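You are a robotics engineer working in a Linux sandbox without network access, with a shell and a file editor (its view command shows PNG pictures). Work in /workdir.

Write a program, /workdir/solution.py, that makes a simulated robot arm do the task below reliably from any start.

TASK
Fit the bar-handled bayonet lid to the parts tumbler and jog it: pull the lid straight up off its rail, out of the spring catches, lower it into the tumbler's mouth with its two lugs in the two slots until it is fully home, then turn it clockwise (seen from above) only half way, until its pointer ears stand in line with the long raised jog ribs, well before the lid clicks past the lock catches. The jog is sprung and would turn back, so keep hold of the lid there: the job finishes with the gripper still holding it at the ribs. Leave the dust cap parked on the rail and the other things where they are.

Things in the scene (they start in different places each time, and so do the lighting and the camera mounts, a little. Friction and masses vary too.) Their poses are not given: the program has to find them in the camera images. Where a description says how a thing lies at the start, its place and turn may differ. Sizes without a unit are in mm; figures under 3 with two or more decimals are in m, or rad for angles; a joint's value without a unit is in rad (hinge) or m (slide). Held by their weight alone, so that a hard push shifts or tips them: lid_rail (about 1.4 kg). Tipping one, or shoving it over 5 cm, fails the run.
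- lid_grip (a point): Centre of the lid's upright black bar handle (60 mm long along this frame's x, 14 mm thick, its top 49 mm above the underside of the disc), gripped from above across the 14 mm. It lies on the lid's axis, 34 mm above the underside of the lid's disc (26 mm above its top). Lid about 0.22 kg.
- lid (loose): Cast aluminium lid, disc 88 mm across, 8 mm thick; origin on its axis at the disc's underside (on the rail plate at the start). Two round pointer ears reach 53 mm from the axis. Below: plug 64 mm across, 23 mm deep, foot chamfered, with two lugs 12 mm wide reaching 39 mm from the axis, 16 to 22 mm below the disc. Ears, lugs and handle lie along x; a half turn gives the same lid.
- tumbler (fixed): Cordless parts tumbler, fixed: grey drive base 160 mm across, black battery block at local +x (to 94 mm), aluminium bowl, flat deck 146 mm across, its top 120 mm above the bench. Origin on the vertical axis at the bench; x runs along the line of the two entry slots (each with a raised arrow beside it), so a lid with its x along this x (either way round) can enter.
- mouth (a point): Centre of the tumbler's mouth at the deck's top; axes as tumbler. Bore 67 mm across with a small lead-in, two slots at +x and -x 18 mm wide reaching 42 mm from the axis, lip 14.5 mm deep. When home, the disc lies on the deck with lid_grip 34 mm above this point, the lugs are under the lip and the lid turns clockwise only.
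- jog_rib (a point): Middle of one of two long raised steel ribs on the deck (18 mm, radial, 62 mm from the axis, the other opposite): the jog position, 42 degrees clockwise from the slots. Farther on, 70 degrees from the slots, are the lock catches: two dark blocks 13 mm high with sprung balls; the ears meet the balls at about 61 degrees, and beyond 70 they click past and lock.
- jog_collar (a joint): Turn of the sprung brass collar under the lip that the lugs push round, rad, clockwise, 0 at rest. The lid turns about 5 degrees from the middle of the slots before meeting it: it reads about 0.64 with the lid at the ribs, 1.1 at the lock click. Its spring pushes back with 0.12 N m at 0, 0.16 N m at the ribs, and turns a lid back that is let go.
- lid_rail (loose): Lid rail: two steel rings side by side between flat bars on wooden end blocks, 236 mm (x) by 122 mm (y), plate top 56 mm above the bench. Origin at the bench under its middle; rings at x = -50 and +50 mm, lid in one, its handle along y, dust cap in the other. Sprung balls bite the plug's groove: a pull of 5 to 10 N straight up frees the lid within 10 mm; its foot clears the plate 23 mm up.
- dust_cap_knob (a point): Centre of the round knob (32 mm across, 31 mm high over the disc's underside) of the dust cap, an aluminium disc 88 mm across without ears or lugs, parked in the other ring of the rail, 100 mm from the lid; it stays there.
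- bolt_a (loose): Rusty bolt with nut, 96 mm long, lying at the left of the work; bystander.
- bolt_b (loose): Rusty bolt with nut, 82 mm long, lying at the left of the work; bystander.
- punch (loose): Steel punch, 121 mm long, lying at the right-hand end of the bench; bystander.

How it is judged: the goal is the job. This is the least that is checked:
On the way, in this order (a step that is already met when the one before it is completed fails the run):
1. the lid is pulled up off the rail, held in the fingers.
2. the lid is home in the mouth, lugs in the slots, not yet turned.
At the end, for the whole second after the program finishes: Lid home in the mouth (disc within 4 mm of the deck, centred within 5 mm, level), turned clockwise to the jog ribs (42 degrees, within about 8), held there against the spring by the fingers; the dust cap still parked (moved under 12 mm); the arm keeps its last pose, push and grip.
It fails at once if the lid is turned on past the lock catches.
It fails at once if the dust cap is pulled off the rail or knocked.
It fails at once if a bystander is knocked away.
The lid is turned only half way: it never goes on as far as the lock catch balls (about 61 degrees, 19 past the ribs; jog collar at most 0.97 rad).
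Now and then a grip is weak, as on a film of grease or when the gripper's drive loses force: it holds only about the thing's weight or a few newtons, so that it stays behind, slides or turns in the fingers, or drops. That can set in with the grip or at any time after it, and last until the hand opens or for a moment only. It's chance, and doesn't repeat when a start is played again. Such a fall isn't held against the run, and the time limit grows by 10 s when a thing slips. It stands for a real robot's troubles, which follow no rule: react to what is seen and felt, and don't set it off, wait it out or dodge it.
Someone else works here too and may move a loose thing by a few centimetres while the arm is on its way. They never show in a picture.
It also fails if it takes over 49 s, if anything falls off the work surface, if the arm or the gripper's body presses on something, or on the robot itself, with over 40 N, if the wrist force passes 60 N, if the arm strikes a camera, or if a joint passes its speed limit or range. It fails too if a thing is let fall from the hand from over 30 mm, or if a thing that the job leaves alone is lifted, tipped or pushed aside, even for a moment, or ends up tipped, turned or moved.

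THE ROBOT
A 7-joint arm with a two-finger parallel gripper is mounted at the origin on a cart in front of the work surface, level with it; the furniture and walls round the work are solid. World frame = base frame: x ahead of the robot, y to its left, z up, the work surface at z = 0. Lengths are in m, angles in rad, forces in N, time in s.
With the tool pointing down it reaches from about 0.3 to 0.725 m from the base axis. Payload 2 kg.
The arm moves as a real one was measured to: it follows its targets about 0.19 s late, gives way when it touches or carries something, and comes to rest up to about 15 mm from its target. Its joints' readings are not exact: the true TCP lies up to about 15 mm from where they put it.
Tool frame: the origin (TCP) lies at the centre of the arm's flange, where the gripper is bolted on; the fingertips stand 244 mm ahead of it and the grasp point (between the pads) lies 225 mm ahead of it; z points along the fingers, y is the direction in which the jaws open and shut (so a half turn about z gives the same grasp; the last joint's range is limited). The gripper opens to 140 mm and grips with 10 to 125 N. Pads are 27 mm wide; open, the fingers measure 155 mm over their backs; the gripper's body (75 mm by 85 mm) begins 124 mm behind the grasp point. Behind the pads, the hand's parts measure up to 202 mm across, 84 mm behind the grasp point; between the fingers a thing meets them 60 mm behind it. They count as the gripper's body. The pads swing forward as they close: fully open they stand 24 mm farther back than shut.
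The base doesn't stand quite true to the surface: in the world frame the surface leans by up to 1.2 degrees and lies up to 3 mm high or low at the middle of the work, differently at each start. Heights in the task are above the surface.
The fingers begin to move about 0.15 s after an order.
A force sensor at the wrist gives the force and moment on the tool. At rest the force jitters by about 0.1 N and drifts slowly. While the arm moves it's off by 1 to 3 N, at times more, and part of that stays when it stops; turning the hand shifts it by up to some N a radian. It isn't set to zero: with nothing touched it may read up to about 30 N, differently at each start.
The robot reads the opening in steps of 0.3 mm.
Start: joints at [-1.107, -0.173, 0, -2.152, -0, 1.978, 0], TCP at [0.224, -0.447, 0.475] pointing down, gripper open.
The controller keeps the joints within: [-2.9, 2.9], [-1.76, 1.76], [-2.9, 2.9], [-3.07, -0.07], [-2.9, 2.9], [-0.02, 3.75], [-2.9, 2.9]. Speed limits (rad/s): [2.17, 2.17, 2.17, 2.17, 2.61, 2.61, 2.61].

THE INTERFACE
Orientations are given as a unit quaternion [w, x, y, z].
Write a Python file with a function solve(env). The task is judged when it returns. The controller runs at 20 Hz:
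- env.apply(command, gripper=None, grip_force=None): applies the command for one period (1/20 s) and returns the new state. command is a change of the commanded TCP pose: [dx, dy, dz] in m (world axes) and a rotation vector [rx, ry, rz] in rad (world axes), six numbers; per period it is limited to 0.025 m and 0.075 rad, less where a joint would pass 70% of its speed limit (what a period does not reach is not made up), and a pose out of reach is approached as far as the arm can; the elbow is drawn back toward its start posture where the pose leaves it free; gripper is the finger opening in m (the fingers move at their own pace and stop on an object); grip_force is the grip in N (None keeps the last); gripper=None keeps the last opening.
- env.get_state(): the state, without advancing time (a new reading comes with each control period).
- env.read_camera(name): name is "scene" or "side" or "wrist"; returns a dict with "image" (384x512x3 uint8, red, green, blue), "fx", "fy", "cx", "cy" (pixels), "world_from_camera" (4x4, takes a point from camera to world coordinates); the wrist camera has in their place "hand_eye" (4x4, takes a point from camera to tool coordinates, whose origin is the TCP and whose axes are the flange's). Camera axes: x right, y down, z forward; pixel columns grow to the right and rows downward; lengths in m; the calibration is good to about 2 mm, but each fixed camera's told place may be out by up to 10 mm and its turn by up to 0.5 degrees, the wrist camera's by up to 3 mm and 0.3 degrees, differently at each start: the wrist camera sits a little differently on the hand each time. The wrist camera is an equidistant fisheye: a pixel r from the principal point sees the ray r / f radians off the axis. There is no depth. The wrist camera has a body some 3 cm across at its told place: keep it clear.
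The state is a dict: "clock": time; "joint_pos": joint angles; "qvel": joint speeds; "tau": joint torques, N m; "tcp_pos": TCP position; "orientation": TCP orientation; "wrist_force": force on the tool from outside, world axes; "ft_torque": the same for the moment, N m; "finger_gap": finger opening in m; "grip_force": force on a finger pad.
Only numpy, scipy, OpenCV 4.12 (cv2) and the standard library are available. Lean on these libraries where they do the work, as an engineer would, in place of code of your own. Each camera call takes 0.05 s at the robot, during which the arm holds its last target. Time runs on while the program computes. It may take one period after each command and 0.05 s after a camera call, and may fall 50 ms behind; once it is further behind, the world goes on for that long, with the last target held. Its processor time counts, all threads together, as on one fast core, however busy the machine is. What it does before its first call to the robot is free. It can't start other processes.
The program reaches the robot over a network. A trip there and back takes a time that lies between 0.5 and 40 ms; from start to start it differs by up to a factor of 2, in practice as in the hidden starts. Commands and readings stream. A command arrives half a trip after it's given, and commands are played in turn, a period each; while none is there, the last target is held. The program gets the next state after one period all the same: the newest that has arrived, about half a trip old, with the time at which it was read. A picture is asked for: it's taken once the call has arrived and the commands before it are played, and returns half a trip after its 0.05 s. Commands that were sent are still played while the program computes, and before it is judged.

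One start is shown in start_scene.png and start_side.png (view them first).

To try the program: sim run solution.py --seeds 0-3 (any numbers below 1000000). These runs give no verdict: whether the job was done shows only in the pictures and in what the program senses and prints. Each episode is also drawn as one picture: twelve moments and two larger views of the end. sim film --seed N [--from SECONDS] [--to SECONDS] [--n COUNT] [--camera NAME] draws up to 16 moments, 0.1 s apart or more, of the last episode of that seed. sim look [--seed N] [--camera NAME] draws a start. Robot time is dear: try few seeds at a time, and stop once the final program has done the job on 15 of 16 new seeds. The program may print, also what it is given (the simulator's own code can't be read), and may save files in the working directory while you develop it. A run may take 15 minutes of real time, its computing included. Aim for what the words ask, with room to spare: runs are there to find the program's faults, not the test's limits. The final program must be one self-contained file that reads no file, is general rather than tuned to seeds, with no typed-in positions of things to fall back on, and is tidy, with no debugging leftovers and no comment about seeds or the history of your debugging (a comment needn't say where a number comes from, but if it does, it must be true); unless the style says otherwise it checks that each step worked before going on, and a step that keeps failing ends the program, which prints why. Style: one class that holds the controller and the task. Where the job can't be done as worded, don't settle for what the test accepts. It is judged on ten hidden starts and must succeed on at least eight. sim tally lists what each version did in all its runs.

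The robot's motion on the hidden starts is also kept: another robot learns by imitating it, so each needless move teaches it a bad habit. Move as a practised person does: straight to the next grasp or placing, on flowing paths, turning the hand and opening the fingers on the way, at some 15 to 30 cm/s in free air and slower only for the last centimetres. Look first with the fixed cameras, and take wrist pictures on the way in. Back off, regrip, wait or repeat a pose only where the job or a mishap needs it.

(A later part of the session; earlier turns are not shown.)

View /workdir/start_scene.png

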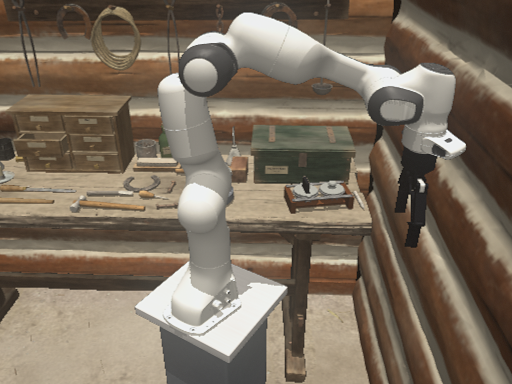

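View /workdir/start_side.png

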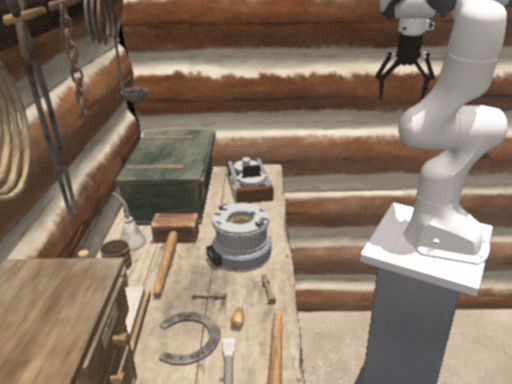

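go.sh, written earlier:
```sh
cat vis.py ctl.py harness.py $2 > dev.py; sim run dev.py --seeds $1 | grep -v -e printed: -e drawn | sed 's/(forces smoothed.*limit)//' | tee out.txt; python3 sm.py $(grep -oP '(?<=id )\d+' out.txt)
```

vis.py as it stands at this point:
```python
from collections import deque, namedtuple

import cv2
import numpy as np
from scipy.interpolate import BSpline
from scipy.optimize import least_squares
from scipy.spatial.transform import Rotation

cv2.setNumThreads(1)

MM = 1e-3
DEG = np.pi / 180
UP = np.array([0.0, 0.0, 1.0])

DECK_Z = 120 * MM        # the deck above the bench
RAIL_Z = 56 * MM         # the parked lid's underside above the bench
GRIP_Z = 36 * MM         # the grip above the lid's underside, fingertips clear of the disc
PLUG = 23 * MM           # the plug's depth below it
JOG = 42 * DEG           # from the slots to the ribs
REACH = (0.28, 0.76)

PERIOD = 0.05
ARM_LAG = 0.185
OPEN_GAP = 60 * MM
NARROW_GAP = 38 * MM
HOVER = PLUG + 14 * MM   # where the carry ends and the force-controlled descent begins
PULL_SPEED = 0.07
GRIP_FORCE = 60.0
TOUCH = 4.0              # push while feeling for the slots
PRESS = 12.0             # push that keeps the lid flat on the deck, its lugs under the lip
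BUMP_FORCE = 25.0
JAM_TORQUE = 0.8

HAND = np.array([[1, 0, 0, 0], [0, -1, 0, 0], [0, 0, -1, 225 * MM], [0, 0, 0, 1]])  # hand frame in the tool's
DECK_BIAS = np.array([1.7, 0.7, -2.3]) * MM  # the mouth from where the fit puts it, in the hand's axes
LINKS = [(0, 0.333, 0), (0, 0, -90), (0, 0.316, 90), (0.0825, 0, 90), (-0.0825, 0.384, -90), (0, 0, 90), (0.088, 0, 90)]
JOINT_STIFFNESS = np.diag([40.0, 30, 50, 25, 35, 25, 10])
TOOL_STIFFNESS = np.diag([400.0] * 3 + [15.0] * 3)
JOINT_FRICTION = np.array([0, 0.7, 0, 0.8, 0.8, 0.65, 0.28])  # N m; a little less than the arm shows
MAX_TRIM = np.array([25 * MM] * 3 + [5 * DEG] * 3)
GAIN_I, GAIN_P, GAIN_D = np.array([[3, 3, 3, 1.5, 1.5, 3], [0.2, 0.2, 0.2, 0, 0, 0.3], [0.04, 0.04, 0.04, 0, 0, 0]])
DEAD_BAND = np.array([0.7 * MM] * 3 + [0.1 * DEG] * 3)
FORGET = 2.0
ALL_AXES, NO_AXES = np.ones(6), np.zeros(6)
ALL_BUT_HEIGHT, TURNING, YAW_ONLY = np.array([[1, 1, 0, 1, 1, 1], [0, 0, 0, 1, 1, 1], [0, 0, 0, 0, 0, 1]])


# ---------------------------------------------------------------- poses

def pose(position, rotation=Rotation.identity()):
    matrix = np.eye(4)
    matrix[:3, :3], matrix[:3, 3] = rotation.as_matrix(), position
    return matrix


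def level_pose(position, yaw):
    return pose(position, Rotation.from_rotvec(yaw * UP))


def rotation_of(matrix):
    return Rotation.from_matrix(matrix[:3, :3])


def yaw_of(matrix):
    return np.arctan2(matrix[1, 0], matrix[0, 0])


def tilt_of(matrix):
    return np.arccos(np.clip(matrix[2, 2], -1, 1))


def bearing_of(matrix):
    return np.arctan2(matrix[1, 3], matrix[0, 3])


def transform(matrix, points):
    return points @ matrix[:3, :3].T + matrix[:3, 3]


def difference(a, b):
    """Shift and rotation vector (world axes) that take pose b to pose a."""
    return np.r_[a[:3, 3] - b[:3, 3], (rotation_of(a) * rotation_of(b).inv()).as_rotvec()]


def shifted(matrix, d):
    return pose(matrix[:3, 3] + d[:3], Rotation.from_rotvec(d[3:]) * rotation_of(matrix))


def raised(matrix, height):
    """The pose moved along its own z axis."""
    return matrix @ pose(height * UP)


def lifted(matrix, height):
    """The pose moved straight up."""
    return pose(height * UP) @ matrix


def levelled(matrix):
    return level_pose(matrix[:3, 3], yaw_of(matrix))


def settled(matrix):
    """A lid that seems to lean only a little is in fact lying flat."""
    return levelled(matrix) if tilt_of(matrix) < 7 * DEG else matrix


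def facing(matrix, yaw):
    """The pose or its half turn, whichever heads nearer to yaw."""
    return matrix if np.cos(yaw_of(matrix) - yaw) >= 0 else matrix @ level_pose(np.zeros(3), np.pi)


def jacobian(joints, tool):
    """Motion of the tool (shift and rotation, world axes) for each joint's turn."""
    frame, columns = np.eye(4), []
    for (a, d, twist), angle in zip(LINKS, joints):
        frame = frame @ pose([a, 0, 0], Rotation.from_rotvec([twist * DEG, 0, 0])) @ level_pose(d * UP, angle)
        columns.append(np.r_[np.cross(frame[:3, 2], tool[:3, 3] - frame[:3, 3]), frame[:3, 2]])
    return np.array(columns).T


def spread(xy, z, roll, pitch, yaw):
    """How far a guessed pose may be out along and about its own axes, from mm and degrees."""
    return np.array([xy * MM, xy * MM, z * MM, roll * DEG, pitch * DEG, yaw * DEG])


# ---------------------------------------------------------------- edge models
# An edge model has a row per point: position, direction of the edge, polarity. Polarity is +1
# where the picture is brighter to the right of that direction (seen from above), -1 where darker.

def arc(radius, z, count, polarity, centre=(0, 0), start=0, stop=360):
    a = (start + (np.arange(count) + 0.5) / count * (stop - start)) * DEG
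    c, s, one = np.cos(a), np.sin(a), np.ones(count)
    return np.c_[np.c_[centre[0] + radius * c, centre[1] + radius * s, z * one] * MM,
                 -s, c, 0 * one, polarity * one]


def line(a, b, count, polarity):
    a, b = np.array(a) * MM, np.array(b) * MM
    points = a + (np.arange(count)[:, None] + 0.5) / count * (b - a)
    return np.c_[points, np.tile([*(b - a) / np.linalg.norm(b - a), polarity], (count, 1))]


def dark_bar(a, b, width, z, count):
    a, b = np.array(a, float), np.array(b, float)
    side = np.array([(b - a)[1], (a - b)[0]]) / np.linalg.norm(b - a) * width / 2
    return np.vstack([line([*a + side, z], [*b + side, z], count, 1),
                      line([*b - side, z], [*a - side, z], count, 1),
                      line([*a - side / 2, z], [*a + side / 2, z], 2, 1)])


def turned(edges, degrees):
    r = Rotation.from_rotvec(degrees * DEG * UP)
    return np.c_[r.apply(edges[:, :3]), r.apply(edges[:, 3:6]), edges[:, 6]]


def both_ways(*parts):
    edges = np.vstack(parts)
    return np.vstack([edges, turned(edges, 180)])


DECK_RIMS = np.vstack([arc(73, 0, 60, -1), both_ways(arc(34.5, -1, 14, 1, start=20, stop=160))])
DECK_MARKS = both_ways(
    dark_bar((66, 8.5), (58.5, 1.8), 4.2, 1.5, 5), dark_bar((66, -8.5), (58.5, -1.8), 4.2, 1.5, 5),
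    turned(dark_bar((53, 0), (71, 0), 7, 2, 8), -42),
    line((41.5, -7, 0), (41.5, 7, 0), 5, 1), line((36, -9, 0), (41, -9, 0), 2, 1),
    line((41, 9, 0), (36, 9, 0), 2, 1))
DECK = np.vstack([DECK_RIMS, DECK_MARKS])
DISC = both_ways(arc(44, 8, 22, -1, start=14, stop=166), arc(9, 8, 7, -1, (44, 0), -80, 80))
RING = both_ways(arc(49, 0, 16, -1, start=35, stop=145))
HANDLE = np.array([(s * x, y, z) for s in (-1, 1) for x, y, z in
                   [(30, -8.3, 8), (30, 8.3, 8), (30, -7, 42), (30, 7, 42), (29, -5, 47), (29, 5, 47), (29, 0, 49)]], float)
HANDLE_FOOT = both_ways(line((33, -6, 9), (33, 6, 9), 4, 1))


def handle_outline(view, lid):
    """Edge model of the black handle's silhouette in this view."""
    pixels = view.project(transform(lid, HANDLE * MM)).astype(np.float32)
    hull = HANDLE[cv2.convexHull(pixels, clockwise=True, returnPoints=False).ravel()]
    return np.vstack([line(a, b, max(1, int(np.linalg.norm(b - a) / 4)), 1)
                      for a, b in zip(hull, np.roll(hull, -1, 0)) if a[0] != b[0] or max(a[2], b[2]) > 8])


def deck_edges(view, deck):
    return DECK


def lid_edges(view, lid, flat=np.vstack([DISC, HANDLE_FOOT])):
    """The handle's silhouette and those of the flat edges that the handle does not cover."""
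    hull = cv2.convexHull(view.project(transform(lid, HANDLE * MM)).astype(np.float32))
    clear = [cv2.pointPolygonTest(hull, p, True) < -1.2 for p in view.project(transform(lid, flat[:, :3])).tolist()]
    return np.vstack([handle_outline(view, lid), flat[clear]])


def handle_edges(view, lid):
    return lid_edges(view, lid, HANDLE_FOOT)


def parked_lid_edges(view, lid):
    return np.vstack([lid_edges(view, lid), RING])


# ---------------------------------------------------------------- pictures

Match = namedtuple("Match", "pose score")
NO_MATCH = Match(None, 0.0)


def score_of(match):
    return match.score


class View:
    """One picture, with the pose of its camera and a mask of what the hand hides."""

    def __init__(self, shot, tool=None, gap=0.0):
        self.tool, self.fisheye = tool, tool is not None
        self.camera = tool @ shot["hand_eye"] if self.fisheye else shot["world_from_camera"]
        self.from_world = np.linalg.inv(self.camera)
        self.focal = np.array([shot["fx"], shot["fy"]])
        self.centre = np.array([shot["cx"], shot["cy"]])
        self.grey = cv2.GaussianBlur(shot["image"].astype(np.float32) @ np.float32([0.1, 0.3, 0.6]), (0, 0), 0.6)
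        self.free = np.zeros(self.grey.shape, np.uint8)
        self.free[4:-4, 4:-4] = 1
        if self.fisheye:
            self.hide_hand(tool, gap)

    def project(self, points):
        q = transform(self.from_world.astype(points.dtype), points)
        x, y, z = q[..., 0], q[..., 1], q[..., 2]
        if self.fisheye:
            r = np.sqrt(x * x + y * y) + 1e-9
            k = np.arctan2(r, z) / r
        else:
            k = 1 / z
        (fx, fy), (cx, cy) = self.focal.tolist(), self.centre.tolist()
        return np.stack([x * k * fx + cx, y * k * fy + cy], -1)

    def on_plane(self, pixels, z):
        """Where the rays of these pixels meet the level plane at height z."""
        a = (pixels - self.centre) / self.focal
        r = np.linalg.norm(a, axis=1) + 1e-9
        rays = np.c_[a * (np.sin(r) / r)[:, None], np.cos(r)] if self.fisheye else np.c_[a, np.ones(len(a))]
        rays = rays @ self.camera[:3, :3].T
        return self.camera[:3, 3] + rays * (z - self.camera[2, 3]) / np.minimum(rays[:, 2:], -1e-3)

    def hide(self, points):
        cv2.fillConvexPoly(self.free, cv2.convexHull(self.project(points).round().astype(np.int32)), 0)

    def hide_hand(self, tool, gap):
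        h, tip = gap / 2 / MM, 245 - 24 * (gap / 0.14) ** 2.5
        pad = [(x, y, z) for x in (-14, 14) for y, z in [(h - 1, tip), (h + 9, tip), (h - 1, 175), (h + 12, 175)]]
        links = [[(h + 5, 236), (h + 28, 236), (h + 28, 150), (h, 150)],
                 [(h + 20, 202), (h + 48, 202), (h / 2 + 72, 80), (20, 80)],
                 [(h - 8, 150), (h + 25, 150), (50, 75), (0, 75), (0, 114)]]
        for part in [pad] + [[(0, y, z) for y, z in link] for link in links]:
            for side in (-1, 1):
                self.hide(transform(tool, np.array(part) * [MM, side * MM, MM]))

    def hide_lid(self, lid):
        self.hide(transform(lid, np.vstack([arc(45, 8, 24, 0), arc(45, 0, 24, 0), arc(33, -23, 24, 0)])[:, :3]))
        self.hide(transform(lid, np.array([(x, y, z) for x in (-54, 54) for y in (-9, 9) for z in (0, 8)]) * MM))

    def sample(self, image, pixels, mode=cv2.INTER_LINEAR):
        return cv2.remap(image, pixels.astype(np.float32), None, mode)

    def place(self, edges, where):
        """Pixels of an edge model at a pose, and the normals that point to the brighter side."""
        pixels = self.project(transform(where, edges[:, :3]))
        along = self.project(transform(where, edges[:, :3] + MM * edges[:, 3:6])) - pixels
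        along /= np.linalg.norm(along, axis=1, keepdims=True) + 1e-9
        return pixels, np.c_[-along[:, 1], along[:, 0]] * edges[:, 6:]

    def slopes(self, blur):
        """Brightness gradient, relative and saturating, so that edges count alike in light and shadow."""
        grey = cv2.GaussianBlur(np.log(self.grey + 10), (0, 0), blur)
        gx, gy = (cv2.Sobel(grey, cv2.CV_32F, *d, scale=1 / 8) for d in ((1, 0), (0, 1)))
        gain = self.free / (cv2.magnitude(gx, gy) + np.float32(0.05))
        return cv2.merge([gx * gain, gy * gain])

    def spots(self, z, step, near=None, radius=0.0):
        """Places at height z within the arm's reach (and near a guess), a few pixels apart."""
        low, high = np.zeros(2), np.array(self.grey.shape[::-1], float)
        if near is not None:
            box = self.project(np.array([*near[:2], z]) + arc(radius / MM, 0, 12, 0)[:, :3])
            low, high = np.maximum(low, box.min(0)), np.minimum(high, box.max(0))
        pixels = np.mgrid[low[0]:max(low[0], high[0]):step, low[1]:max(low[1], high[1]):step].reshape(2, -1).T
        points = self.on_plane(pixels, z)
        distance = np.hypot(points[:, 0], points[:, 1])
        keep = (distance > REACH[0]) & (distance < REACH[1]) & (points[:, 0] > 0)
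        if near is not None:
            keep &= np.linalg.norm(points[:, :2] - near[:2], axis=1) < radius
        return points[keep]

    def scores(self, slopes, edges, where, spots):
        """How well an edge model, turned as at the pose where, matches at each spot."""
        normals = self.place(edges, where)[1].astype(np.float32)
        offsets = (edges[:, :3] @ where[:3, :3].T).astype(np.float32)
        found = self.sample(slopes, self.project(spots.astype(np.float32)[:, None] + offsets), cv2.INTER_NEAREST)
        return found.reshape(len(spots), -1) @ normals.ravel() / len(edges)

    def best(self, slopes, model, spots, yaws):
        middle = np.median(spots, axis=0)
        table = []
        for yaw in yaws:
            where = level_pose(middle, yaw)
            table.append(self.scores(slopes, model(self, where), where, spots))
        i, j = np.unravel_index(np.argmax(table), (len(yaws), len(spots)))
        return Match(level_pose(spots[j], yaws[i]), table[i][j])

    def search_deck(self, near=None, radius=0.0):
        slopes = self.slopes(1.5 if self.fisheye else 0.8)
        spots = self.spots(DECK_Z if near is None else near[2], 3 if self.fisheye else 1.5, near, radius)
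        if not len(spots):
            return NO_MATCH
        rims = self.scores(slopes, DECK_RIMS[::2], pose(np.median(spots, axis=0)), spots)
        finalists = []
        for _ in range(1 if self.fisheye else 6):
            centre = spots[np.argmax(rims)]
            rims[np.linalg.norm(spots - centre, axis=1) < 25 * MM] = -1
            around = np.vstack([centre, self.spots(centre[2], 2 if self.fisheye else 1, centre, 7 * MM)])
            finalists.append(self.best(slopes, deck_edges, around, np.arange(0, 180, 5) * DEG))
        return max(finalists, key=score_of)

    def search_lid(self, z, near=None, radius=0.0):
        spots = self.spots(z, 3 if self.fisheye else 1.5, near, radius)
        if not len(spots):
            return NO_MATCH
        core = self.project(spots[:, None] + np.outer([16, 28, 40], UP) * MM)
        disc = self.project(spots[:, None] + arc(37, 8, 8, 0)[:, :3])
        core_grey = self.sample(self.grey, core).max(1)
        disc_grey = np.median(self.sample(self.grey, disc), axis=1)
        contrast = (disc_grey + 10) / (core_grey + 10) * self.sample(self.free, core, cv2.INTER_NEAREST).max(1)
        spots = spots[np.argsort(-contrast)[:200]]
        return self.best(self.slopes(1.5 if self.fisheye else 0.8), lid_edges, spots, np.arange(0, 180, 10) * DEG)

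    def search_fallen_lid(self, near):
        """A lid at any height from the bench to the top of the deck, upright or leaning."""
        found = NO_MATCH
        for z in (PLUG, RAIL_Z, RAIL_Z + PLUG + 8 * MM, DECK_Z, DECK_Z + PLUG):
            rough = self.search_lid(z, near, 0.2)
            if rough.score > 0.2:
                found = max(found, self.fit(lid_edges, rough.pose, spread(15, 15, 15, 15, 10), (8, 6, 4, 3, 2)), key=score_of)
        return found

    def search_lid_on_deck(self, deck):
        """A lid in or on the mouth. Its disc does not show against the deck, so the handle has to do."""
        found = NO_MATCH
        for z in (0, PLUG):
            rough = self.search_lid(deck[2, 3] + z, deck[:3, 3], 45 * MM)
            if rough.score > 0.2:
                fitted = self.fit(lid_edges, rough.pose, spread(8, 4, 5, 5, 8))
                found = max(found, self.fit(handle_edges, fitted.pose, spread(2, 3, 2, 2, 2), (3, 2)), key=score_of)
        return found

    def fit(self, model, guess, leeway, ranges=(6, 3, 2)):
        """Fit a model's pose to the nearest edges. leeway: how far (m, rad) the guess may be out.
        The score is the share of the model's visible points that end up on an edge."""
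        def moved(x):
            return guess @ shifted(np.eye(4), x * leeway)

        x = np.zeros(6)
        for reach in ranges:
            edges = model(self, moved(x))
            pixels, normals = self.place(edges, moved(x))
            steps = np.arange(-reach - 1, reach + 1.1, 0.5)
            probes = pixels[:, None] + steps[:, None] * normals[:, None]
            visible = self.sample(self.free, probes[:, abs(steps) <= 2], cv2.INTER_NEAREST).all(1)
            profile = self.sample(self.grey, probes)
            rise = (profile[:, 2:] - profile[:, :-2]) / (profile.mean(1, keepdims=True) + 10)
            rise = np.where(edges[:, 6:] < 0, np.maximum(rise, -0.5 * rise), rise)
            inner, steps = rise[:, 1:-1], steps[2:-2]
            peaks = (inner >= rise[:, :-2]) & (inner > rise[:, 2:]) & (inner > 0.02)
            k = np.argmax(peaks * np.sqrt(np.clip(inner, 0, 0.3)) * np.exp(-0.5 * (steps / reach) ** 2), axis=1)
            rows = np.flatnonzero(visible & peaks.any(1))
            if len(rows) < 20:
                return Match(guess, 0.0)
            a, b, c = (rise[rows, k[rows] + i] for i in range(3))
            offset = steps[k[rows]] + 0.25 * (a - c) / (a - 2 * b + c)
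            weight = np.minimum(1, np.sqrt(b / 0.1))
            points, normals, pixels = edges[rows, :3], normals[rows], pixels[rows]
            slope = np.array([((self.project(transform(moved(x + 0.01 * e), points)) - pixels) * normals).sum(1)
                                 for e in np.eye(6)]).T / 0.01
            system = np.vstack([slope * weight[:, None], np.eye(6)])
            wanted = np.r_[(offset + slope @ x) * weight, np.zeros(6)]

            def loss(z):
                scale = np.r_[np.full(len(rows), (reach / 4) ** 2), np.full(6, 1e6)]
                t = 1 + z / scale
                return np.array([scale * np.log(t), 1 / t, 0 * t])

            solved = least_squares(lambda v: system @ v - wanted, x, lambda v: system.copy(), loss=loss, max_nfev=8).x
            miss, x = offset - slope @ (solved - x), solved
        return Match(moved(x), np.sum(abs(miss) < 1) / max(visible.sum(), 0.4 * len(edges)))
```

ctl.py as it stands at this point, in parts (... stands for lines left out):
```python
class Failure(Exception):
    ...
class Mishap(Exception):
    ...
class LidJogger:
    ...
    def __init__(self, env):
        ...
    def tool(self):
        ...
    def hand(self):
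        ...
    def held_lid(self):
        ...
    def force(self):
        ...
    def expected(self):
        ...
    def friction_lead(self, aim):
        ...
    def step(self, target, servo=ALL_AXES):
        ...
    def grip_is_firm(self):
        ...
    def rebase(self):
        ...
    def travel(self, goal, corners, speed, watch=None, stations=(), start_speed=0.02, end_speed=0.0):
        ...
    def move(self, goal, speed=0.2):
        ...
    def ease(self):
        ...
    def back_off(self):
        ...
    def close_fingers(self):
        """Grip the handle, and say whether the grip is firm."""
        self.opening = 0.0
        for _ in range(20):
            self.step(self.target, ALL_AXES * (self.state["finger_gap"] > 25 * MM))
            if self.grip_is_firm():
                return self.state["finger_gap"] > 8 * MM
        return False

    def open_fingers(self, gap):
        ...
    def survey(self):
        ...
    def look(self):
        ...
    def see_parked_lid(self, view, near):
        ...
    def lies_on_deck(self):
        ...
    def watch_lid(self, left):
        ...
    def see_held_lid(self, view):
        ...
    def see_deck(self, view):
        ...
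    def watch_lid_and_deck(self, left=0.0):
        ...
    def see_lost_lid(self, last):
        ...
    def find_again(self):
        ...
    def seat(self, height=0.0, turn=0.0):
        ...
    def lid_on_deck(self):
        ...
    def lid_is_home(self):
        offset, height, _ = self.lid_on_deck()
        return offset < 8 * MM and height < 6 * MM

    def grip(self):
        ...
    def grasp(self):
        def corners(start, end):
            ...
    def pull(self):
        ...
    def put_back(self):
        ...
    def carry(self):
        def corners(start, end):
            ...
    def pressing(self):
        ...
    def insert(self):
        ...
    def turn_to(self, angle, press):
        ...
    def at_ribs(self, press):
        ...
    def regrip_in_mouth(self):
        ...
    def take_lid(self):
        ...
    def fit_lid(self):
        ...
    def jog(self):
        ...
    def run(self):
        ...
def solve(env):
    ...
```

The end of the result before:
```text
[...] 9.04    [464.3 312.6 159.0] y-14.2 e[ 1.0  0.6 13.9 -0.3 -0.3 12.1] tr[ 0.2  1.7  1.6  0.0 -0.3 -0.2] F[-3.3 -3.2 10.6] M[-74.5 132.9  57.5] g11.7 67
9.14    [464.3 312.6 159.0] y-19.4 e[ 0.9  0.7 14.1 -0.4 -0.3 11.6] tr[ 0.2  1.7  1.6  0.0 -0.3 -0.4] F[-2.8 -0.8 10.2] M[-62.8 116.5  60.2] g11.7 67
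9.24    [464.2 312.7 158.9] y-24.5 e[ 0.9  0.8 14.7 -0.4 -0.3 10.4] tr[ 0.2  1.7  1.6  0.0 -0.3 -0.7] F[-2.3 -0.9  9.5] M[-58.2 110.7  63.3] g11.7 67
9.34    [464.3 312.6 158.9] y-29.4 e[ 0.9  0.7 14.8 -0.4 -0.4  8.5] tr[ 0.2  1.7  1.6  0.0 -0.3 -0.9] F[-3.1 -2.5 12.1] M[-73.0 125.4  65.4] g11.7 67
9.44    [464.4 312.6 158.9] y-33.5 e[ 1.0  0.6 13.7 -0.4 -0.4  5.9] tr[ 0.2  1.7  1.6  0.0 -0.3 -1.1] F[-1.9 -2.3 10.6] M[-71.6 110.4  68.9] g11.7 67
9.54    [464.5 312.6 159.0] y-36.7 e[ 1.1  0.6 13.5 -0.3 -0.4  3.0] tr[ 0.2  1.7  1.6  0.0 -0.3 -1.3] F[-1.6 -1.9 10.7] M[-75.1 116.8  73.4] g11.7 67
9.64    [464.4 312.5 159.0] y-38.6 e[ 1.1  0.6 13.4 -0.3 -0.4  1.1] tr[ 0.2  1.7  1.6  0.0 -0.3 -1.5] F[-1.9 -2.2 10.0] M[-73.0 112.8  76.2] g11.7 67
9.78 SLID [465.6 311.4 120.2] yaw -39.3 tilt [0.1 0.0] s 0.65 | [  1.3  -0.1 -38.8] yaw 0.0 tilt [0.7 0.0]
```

```bash
cd /workdir; python3 - <<'E'
s=open('vis.py').read()
def rep(a,b):
    global s
    assert a in s,a
    s=s.replace(a,b)
rep("JAM_TORQUE = 0.8","JAM_TORQUE = 1.2")
open('vis.py','w').write(s)
s=open('ctl.py').read()
rep("offset < 8 * MM and height < 6 * MM","offset < 8 * MM and height < 8 * MM")
rep('''        self.opening = 0.0
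        for _ in range(20):
''','''        self.opening = 0.0
        for _ in range(14):
''')
open('ctl.py','w').write(s)
E
sed -i 's/_F\[.n.\]<4/_F["n"]<7/' fault.py; bash go.sh 17 fault.py;  sed -i 's/frac=.*/frac=0.15/' fault.py; bash go.sh 14 fault.py; sed -i 's/frac=.*/frac=0.005/' fault.py; bash go.sh 23 fault.py; bash go.sh 24-29
```

View /workdir/v.png

```text
seed 17: ran (11.97 s, 0.34 s of it while the program computed)
  peaks : {'wrist_N': 13.66, 'joint_speed': 0.34}
    DROP at 7.27
    The lid is home and held 42 degrees from the slots.
    id 74158 end 10.6
1 run
74158 t pull 4.1 carry 4.7 ins 7.5 jog 9.2 end 10.5 | hover err 3.3 entry err 3.3 Fz at entry 8.1 Mz 0.34 final [ 3.5 -1.0 15.5] -41.4 inhand z -34 min lid s 0.86 deck s 0.93 slid 1 weak [7.5]
seed 14: ran (15.72 s, 0.43 s of it while the program computed)
  peaks : {'wrist_N': 13.96, 'joint_speed': 0.42}
    DROP at 5.94
    Trying again: the lid slid out of the fingers
    The lid is home and held 42 degrees from the slots.
    id 53094 end 14.4
1 run
53094 t pull 9.5 carry 10.0 ins 11.6 jog 12.9 end 14.3 | hover err 1.7 entry err 1.2 Fz at entry 0.1 Mz 0.32 final [ 3.6 -1.6 -3.3] -41.8 inhand z -47 min lid s 0.55 deck s 0.94 slid 0 weak [6.2]
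seed 23: ran (12.04 s, 1.18 s of it while the program computed)
  peaks : {'wrist_N': 9.63, 'joint_speed': 0.34}
    DROP at 5.42
    Trying again: the lid slid out of the fingers
    Stopped: the lid is not to be seen upright anywhere near where it was lost
    id 88933 end 10.7
1 run
88933 NO JOG [5.6]
seed 24: ran (11.32 s, 0.2 s of it while the program computed)
  peaks : {'wrist_N': 13.62, 'joint_speed': 0.34}
    The lid is home and held 43 degrees from the slots.
    id 42774 end 10.0
seed 25: ran (11.2 s, 0.2 s of it while the program computed)
  peaks : {'wrist_N': 13.64, 'joint_speed': 0.35}
    The lid is home and held 42 degrees from the slots.
    id 77696 end 9.9
seed 26: ran (10.92 s, 0.24 s of it while the program computed)
  peaks : {'wrist_N': 14.38, 'joint_speed': 0.35}
    The lid is home and held 42 degrees from the slots.
    id 10364 end 9.6
seed 27: ran (10.99 s, 0.25 s of it while the program computed)
  peaks : {'wrist_N': 12.4, 'joint_speed': 0.34}
    The lid is home and held 42 degrees from the slots.
    id 19450 end 9.6
seed 28: ran (10.93 s, 0.16 s of it while the program computed)
  peaks : {'wrist_N': 12.13, 'joint_speed': 0.46}
    The lid is home and held 42 degrees from the slots.
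    id 11982 end 9.6
seed 29: ran (11.02 s, 0.19 s of it while the program computed)
  peaks : {'wrist_N': 12.46, 'joint_speed': 0.35}
    The lid is home and held 42 degrees from the slots.
    id 16471 end 9.7
6 run
42774 t pull 4.6 carry 5.2 ins 7.1 jog 8.5 end 9.9 | hover err 1.5 entry err 1.2 Fz at entry 1.4 Mz 0.32 final [ 2.4 -1.9 -3.3] -42.0 inhand z -36 min lid s 0.82 deck s 0.88 slid 0 weak []
77696 t pull 4.1 carry 4.7 ins 7.2 jog 8.4 end 9.8 | hover err 2.7 entry err 2.1 Fz at entry -0.2 Mz 0.39 final [ 3.0 -2.1 -2.9] -41.8 inhand z -38 min lid s 0.86 deck s 0.89 slid 1 weak [4.4]
10364 t pull 4.4 carry 4.9 ins 6.9 jog 8.1 end 9.5 | hover err 3.4 entry err 1.2 Fz at entry 0.3 Mz 0.31 final [ 3.5 -1.9 -5.4] -42.0 inhand z -35 min lid s 0.78 deck s 0.90 slid 0 weak []
19450 t pull 4.4 carry 5.0 ins 6.7 jog 8.1 end 9.5 | hover err 3.3 entry err 0.7 Fz at entry 0.7 Mz 0.28 final [ 2.6 -2.0 -1.5] -41.9 inhand z -32 min lid s 0.79 deck s 0.92 slid 0 weak []
11982 t pull 4.3 carry 4.9 ins 7.0 jog 8.2 end 9.6 | hover err 4.2 entry err 2.4 Fz at entry 0.5 Mz 0.25 final [ 3.1 -2.1 -3.9] -41.7 inhand z -35 min lid s 0.77 deck s 0.94 slid 0 weak []
16471 t pull 4.4 carry 5.0 ins 7.0 jog 8.2 end 9.6 | hover err 2.4 entry err 2.4 Fz at entry 0.7 Mz 0.25 final [ 3.3 -0.9 -0.7] -41.9 inhand z -31 min lid s 0.72 deck s 0.91 slid 0 weak []
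```

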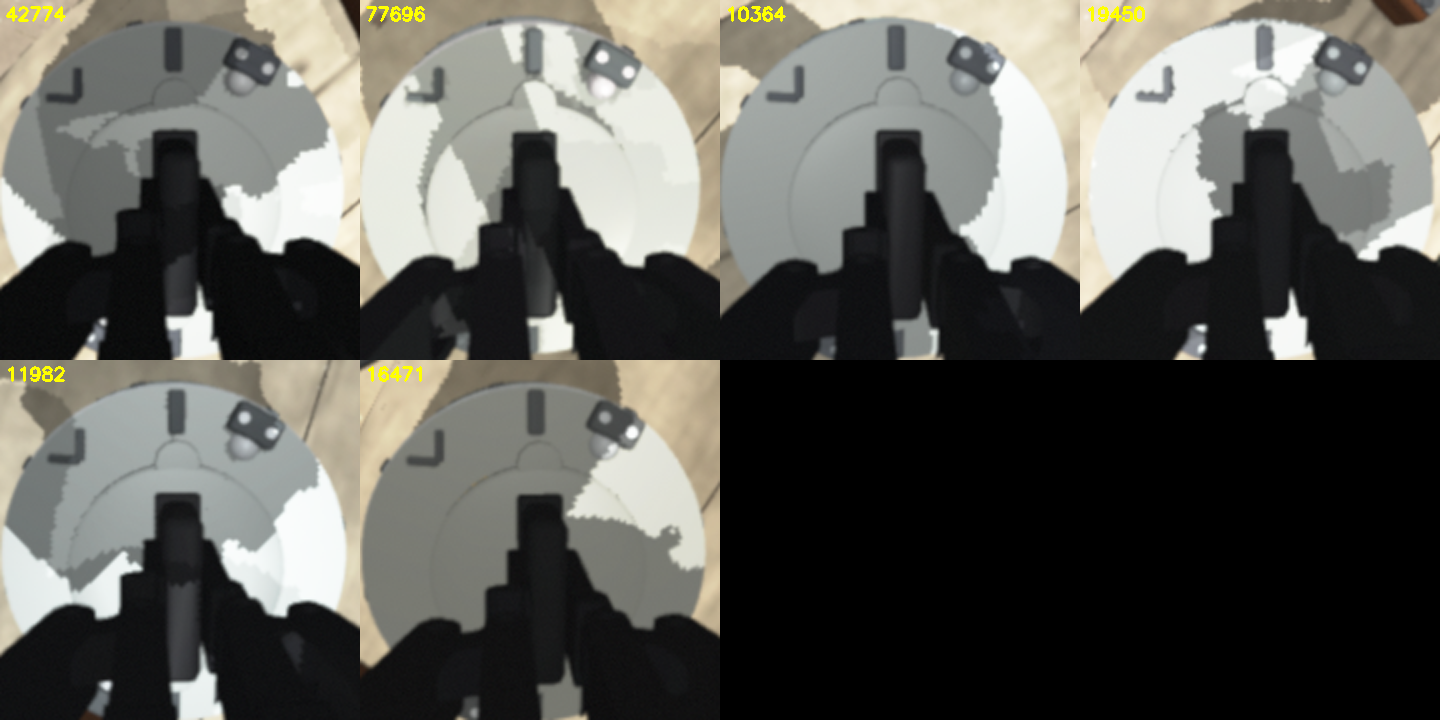

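```bash
cd /workdir; python3 an.py 88933,53094 | grep -v -e held -e deck | cut -c1-120;  python3 - <<'E'
import pickle,cv2,numpy as np
r=[]
for id in ('88933','53094'):
    ev,_,_=pickle.load(open(f'd/run{id}.pkl','rb'))
    im=[e[2][0]['image'] for e in ev if e[0]=='fallen'][:4]
    r.append(np.hstack(im+[im[0]*0]*(4-len(im))))
cv2.imwrite('w.png',np.vstack(r)[...,::-1])
E
python3 - <<'E'
import pickle,glob,numpy as np
for f in glob.glob('d/run*.pkl'):
    ev,_,_=pickle.load(open(f,'rb')); s=[e for e in ev if e[0]=='survey']; tp=min([e[1] for e in ev if e[0]=='pull'])
    L=np.array([e[5][0][:2,3]*1e3 for e in ev if e[0]=='lid' and e[5][1]>.45 and e[1]<tp])
    print(f[5:10],'survey err %.0f'%np.linalg.norm(s[0][6][0][:2]-L[0]),'scores %.2f %.2f'%(s[0][6][1],s[0][6][3]),'jumps',np.linalg.norm(np.diff(L,axis=0),axis=1).round(), 'deck err %.0f'%np.linalg.norm(s[0][6][2][:2]-([e for e in ev if e[0]=='deck'] or [[0]*5+[[np.eye(4)]]])[-1][5][0][:2,3]*1e3))
E
```

View /workdir/w.png

```text
== 88933
0.33 --- survey (array([466.1, 177.7,  56.0]), np.float32(0.65588254), array([439.3, 384.9, 120.0]), np.float32(0.340233
0.33 --- grasp 
2.43 lid [482.6 156.8  58.1] yaw 22.3 tilt [-0.2  0.3] s 0.78 | 0.6938363313674927
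2.80 lid [483.0 160.6  59.4] yaw 22.0 tilt [-0.0  0.2] s 0.77 | 0.40896177291870117
3.12 lid [483.0 161.9  60.2] yaw 21.8 tilt [-0.3  0.3] s 0.82 | 0.5974352955818176
3.33 lid [482.4 163.1  61.2] yaw 22.0 tilt [-0.3  0.4] s 0.80 | 0.6121657490730286
3.60 lid [481.5 164.6  61.8] yaw 22.0 tilt [-0.4  0.4] s 0.79 | 0.5549172163009644
4.40 --- pull 
4.96 --- carry 
6.56 fallen [441.5 366.1 142.0] yaw 158.7 tilt [-0.6  6.9] s 0.48 | None
7.73 fallen [456.1 234.0 163.2] yaw 21.3 tilt [-5.3  5.6] s 0.50 | None
8.89 fallen [467.5 213.9 139.2] yaw 20.8 tilt [-8.1 -5.2] s 0.56 | None
10.49 fallen [464.6 227.3  44.8] yaw 34.3 tilt [-2.2 18.1] s 0.46 | None
== 53094
0.30 --- survey (array([454.9, 218.7,  56.0]), np.float32(0.66785586), array([623.2,  16.0, 120.0]), np.float32(0.410627
0.30 --- grasp 
2.57 lid [462.8 204.3  52.2] yaw 39.6 tilt [-0.2  0.4] s 0.84 | 0.4488161504268646
3.26 lid [464.1 207.5  53.6] yaw 38.8 tilt [-0.3  0.3] s 0.77 | 0.5599460601806641
3.48 lid [463.7 209.1  52.1] yaw 38.9 tilt [-0.4  0.2] s 0.73 | 0.5238021016120911
3.75 lid [462.2 210.4  55.7] yaw 39.1 tilt [-0.5  0.3] s 0.73 | 0.38519421219825745
4.55 --- pull 
5.12 --- carry 
7.10 fallen [547.5  84.8  25.7] yaw 35.4 tilt [-1.0  4.2] s 0.81 | None
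7.10 lid [401.4 279.6  51.1] yaw 39.7 tilt [-0.2  0.1] s 0.55 | 0.3375047445297241
7.32 --- grasp 
7.43 loose [547.6  84.8  26.1] yaw 35.1 tilt [-1.6  3.6] s 0.81 | 0.23925283758067786
7.81 loose [547.7  85.9  25.4] yaw 34.6 tilt [-1.2  3.4] s 0.86 | 0.19742918436773377
8.12 loose [547.7  85.7  25.4] yaw 34.7 tilt [1.9 4.1] s 0.95 | 0.11673625207456428
8.35 loose [547.8  88.4  23.6] yaw 34.8 tilt [-1.8  2.4] s 0.89 | 0.06679302357177352
8.67 loose [546.6  89.9  24.3] yaw 34.6 tilt [-2.3  2.4] s 0.85 | 0.025957638205251127
9.47 --- pull 
10.04 --- carry 
11.62 --- insert 
12.89 --- jog 
11982 survey err 22 scores 0.70 0.49 jumps [2. 1. 2.] deck err 15
87620 survey err 29 scores 0.61 0.45 jumps [1. 1. 1.] deck err 30
88933 survey err 27 scores 0.66 0.34 jumps [4. 1. 1. 2.] deck err 15
45033 survey err 16 scores 0.72 0.44 jumps [2. 1. 2.] deck err 20
16471 survey err 7 scores 0.68 0.38 jumps [1. 2.] deck err 40
59065 survey err 18 scores 0.72 0.43 jumps [4. 1. 2.] deck err 14
05032 survey err 19 scores 0.62 0.40 jumps [2. 2. 2.] deck err 20
10364 survey err 31 scores 0.62 0.42 jumps [8. 3. 2.] deck err 26
10573 survey err 39 scores 0.71 0.49 jumps [3. 2. 3.] deck err 20
74158 survey err 24 scores 0.68 0.41 jumps [1. 1. 2.] deck err 14
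44632 survey err 45 scores 0.66 0.43 jumps [1. 2. 2.] deck err 26
26155 survey err 17 scores 0.72 0.39 jumps [4. 1. 2. 2.] deck err 12
45396 survey err 19 scores 0.69 0.41 jumps [4. 1. 2.] deck err 37
42774 survey err 2 scores 0.71 0.43 jumps [3. 3. 0. 2.] deck err 7
78660 survey err 23 scores 0.71 0.39 jumps [2. 2. 1. 2.] deck err 18
77696 survey err 33 scores 0.68 0.44 jumps [1. 2. 2.] deck err 14
14945 survey err 23 scores 0.61 0.43 jumps [0. 2. 2.] deck err 15
21238 survey err 9 scores 0.63 0.44 jumps [2. 1. 2.] deck err 22
81902 survey err 9 scores 0.70 0.44 jumps [2. 1. 2.] deck err 5
81957 survey err 3 scores 0.58 0.38 jumps [1. 1. 2.] deck err 18
83406 survey err 2 scores 0.70 0.42 jumps [2. 1. 2. 2.] deck err 18
53948 survey err 11 scores 0.74 0.43 jumps [6. 1. 2.] deck err 35
53094 survey err 16 scores 0.67 0.41 jumps [3. 2. 2.] deck err 28
47012 survey err 11 scores 0.72 0.42 jumps [3. 1. 1. 3.] deck err 9
84117 survey err 35 scores 0.71 0.46 jumps [3. 1. 2.] deck err 18
63094 survey err 39 scores 0.68 0.36 jumps [2. 2.] deck err 5
98088 survey err 15 scores 0.60 0.36 jumps [1. 1. 2.] deck err 16
19098 survey err 33 scores 0.67 0.38 jumps [4. 1. 2.] deck err 17
71324 survey err 12 scores 0.74 0.42 jumps [1. 3.] deck err 21
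19450 survey err 21 scores 0.70 0.43 jumps [2. 1. 1. 2.] deck err 12
```

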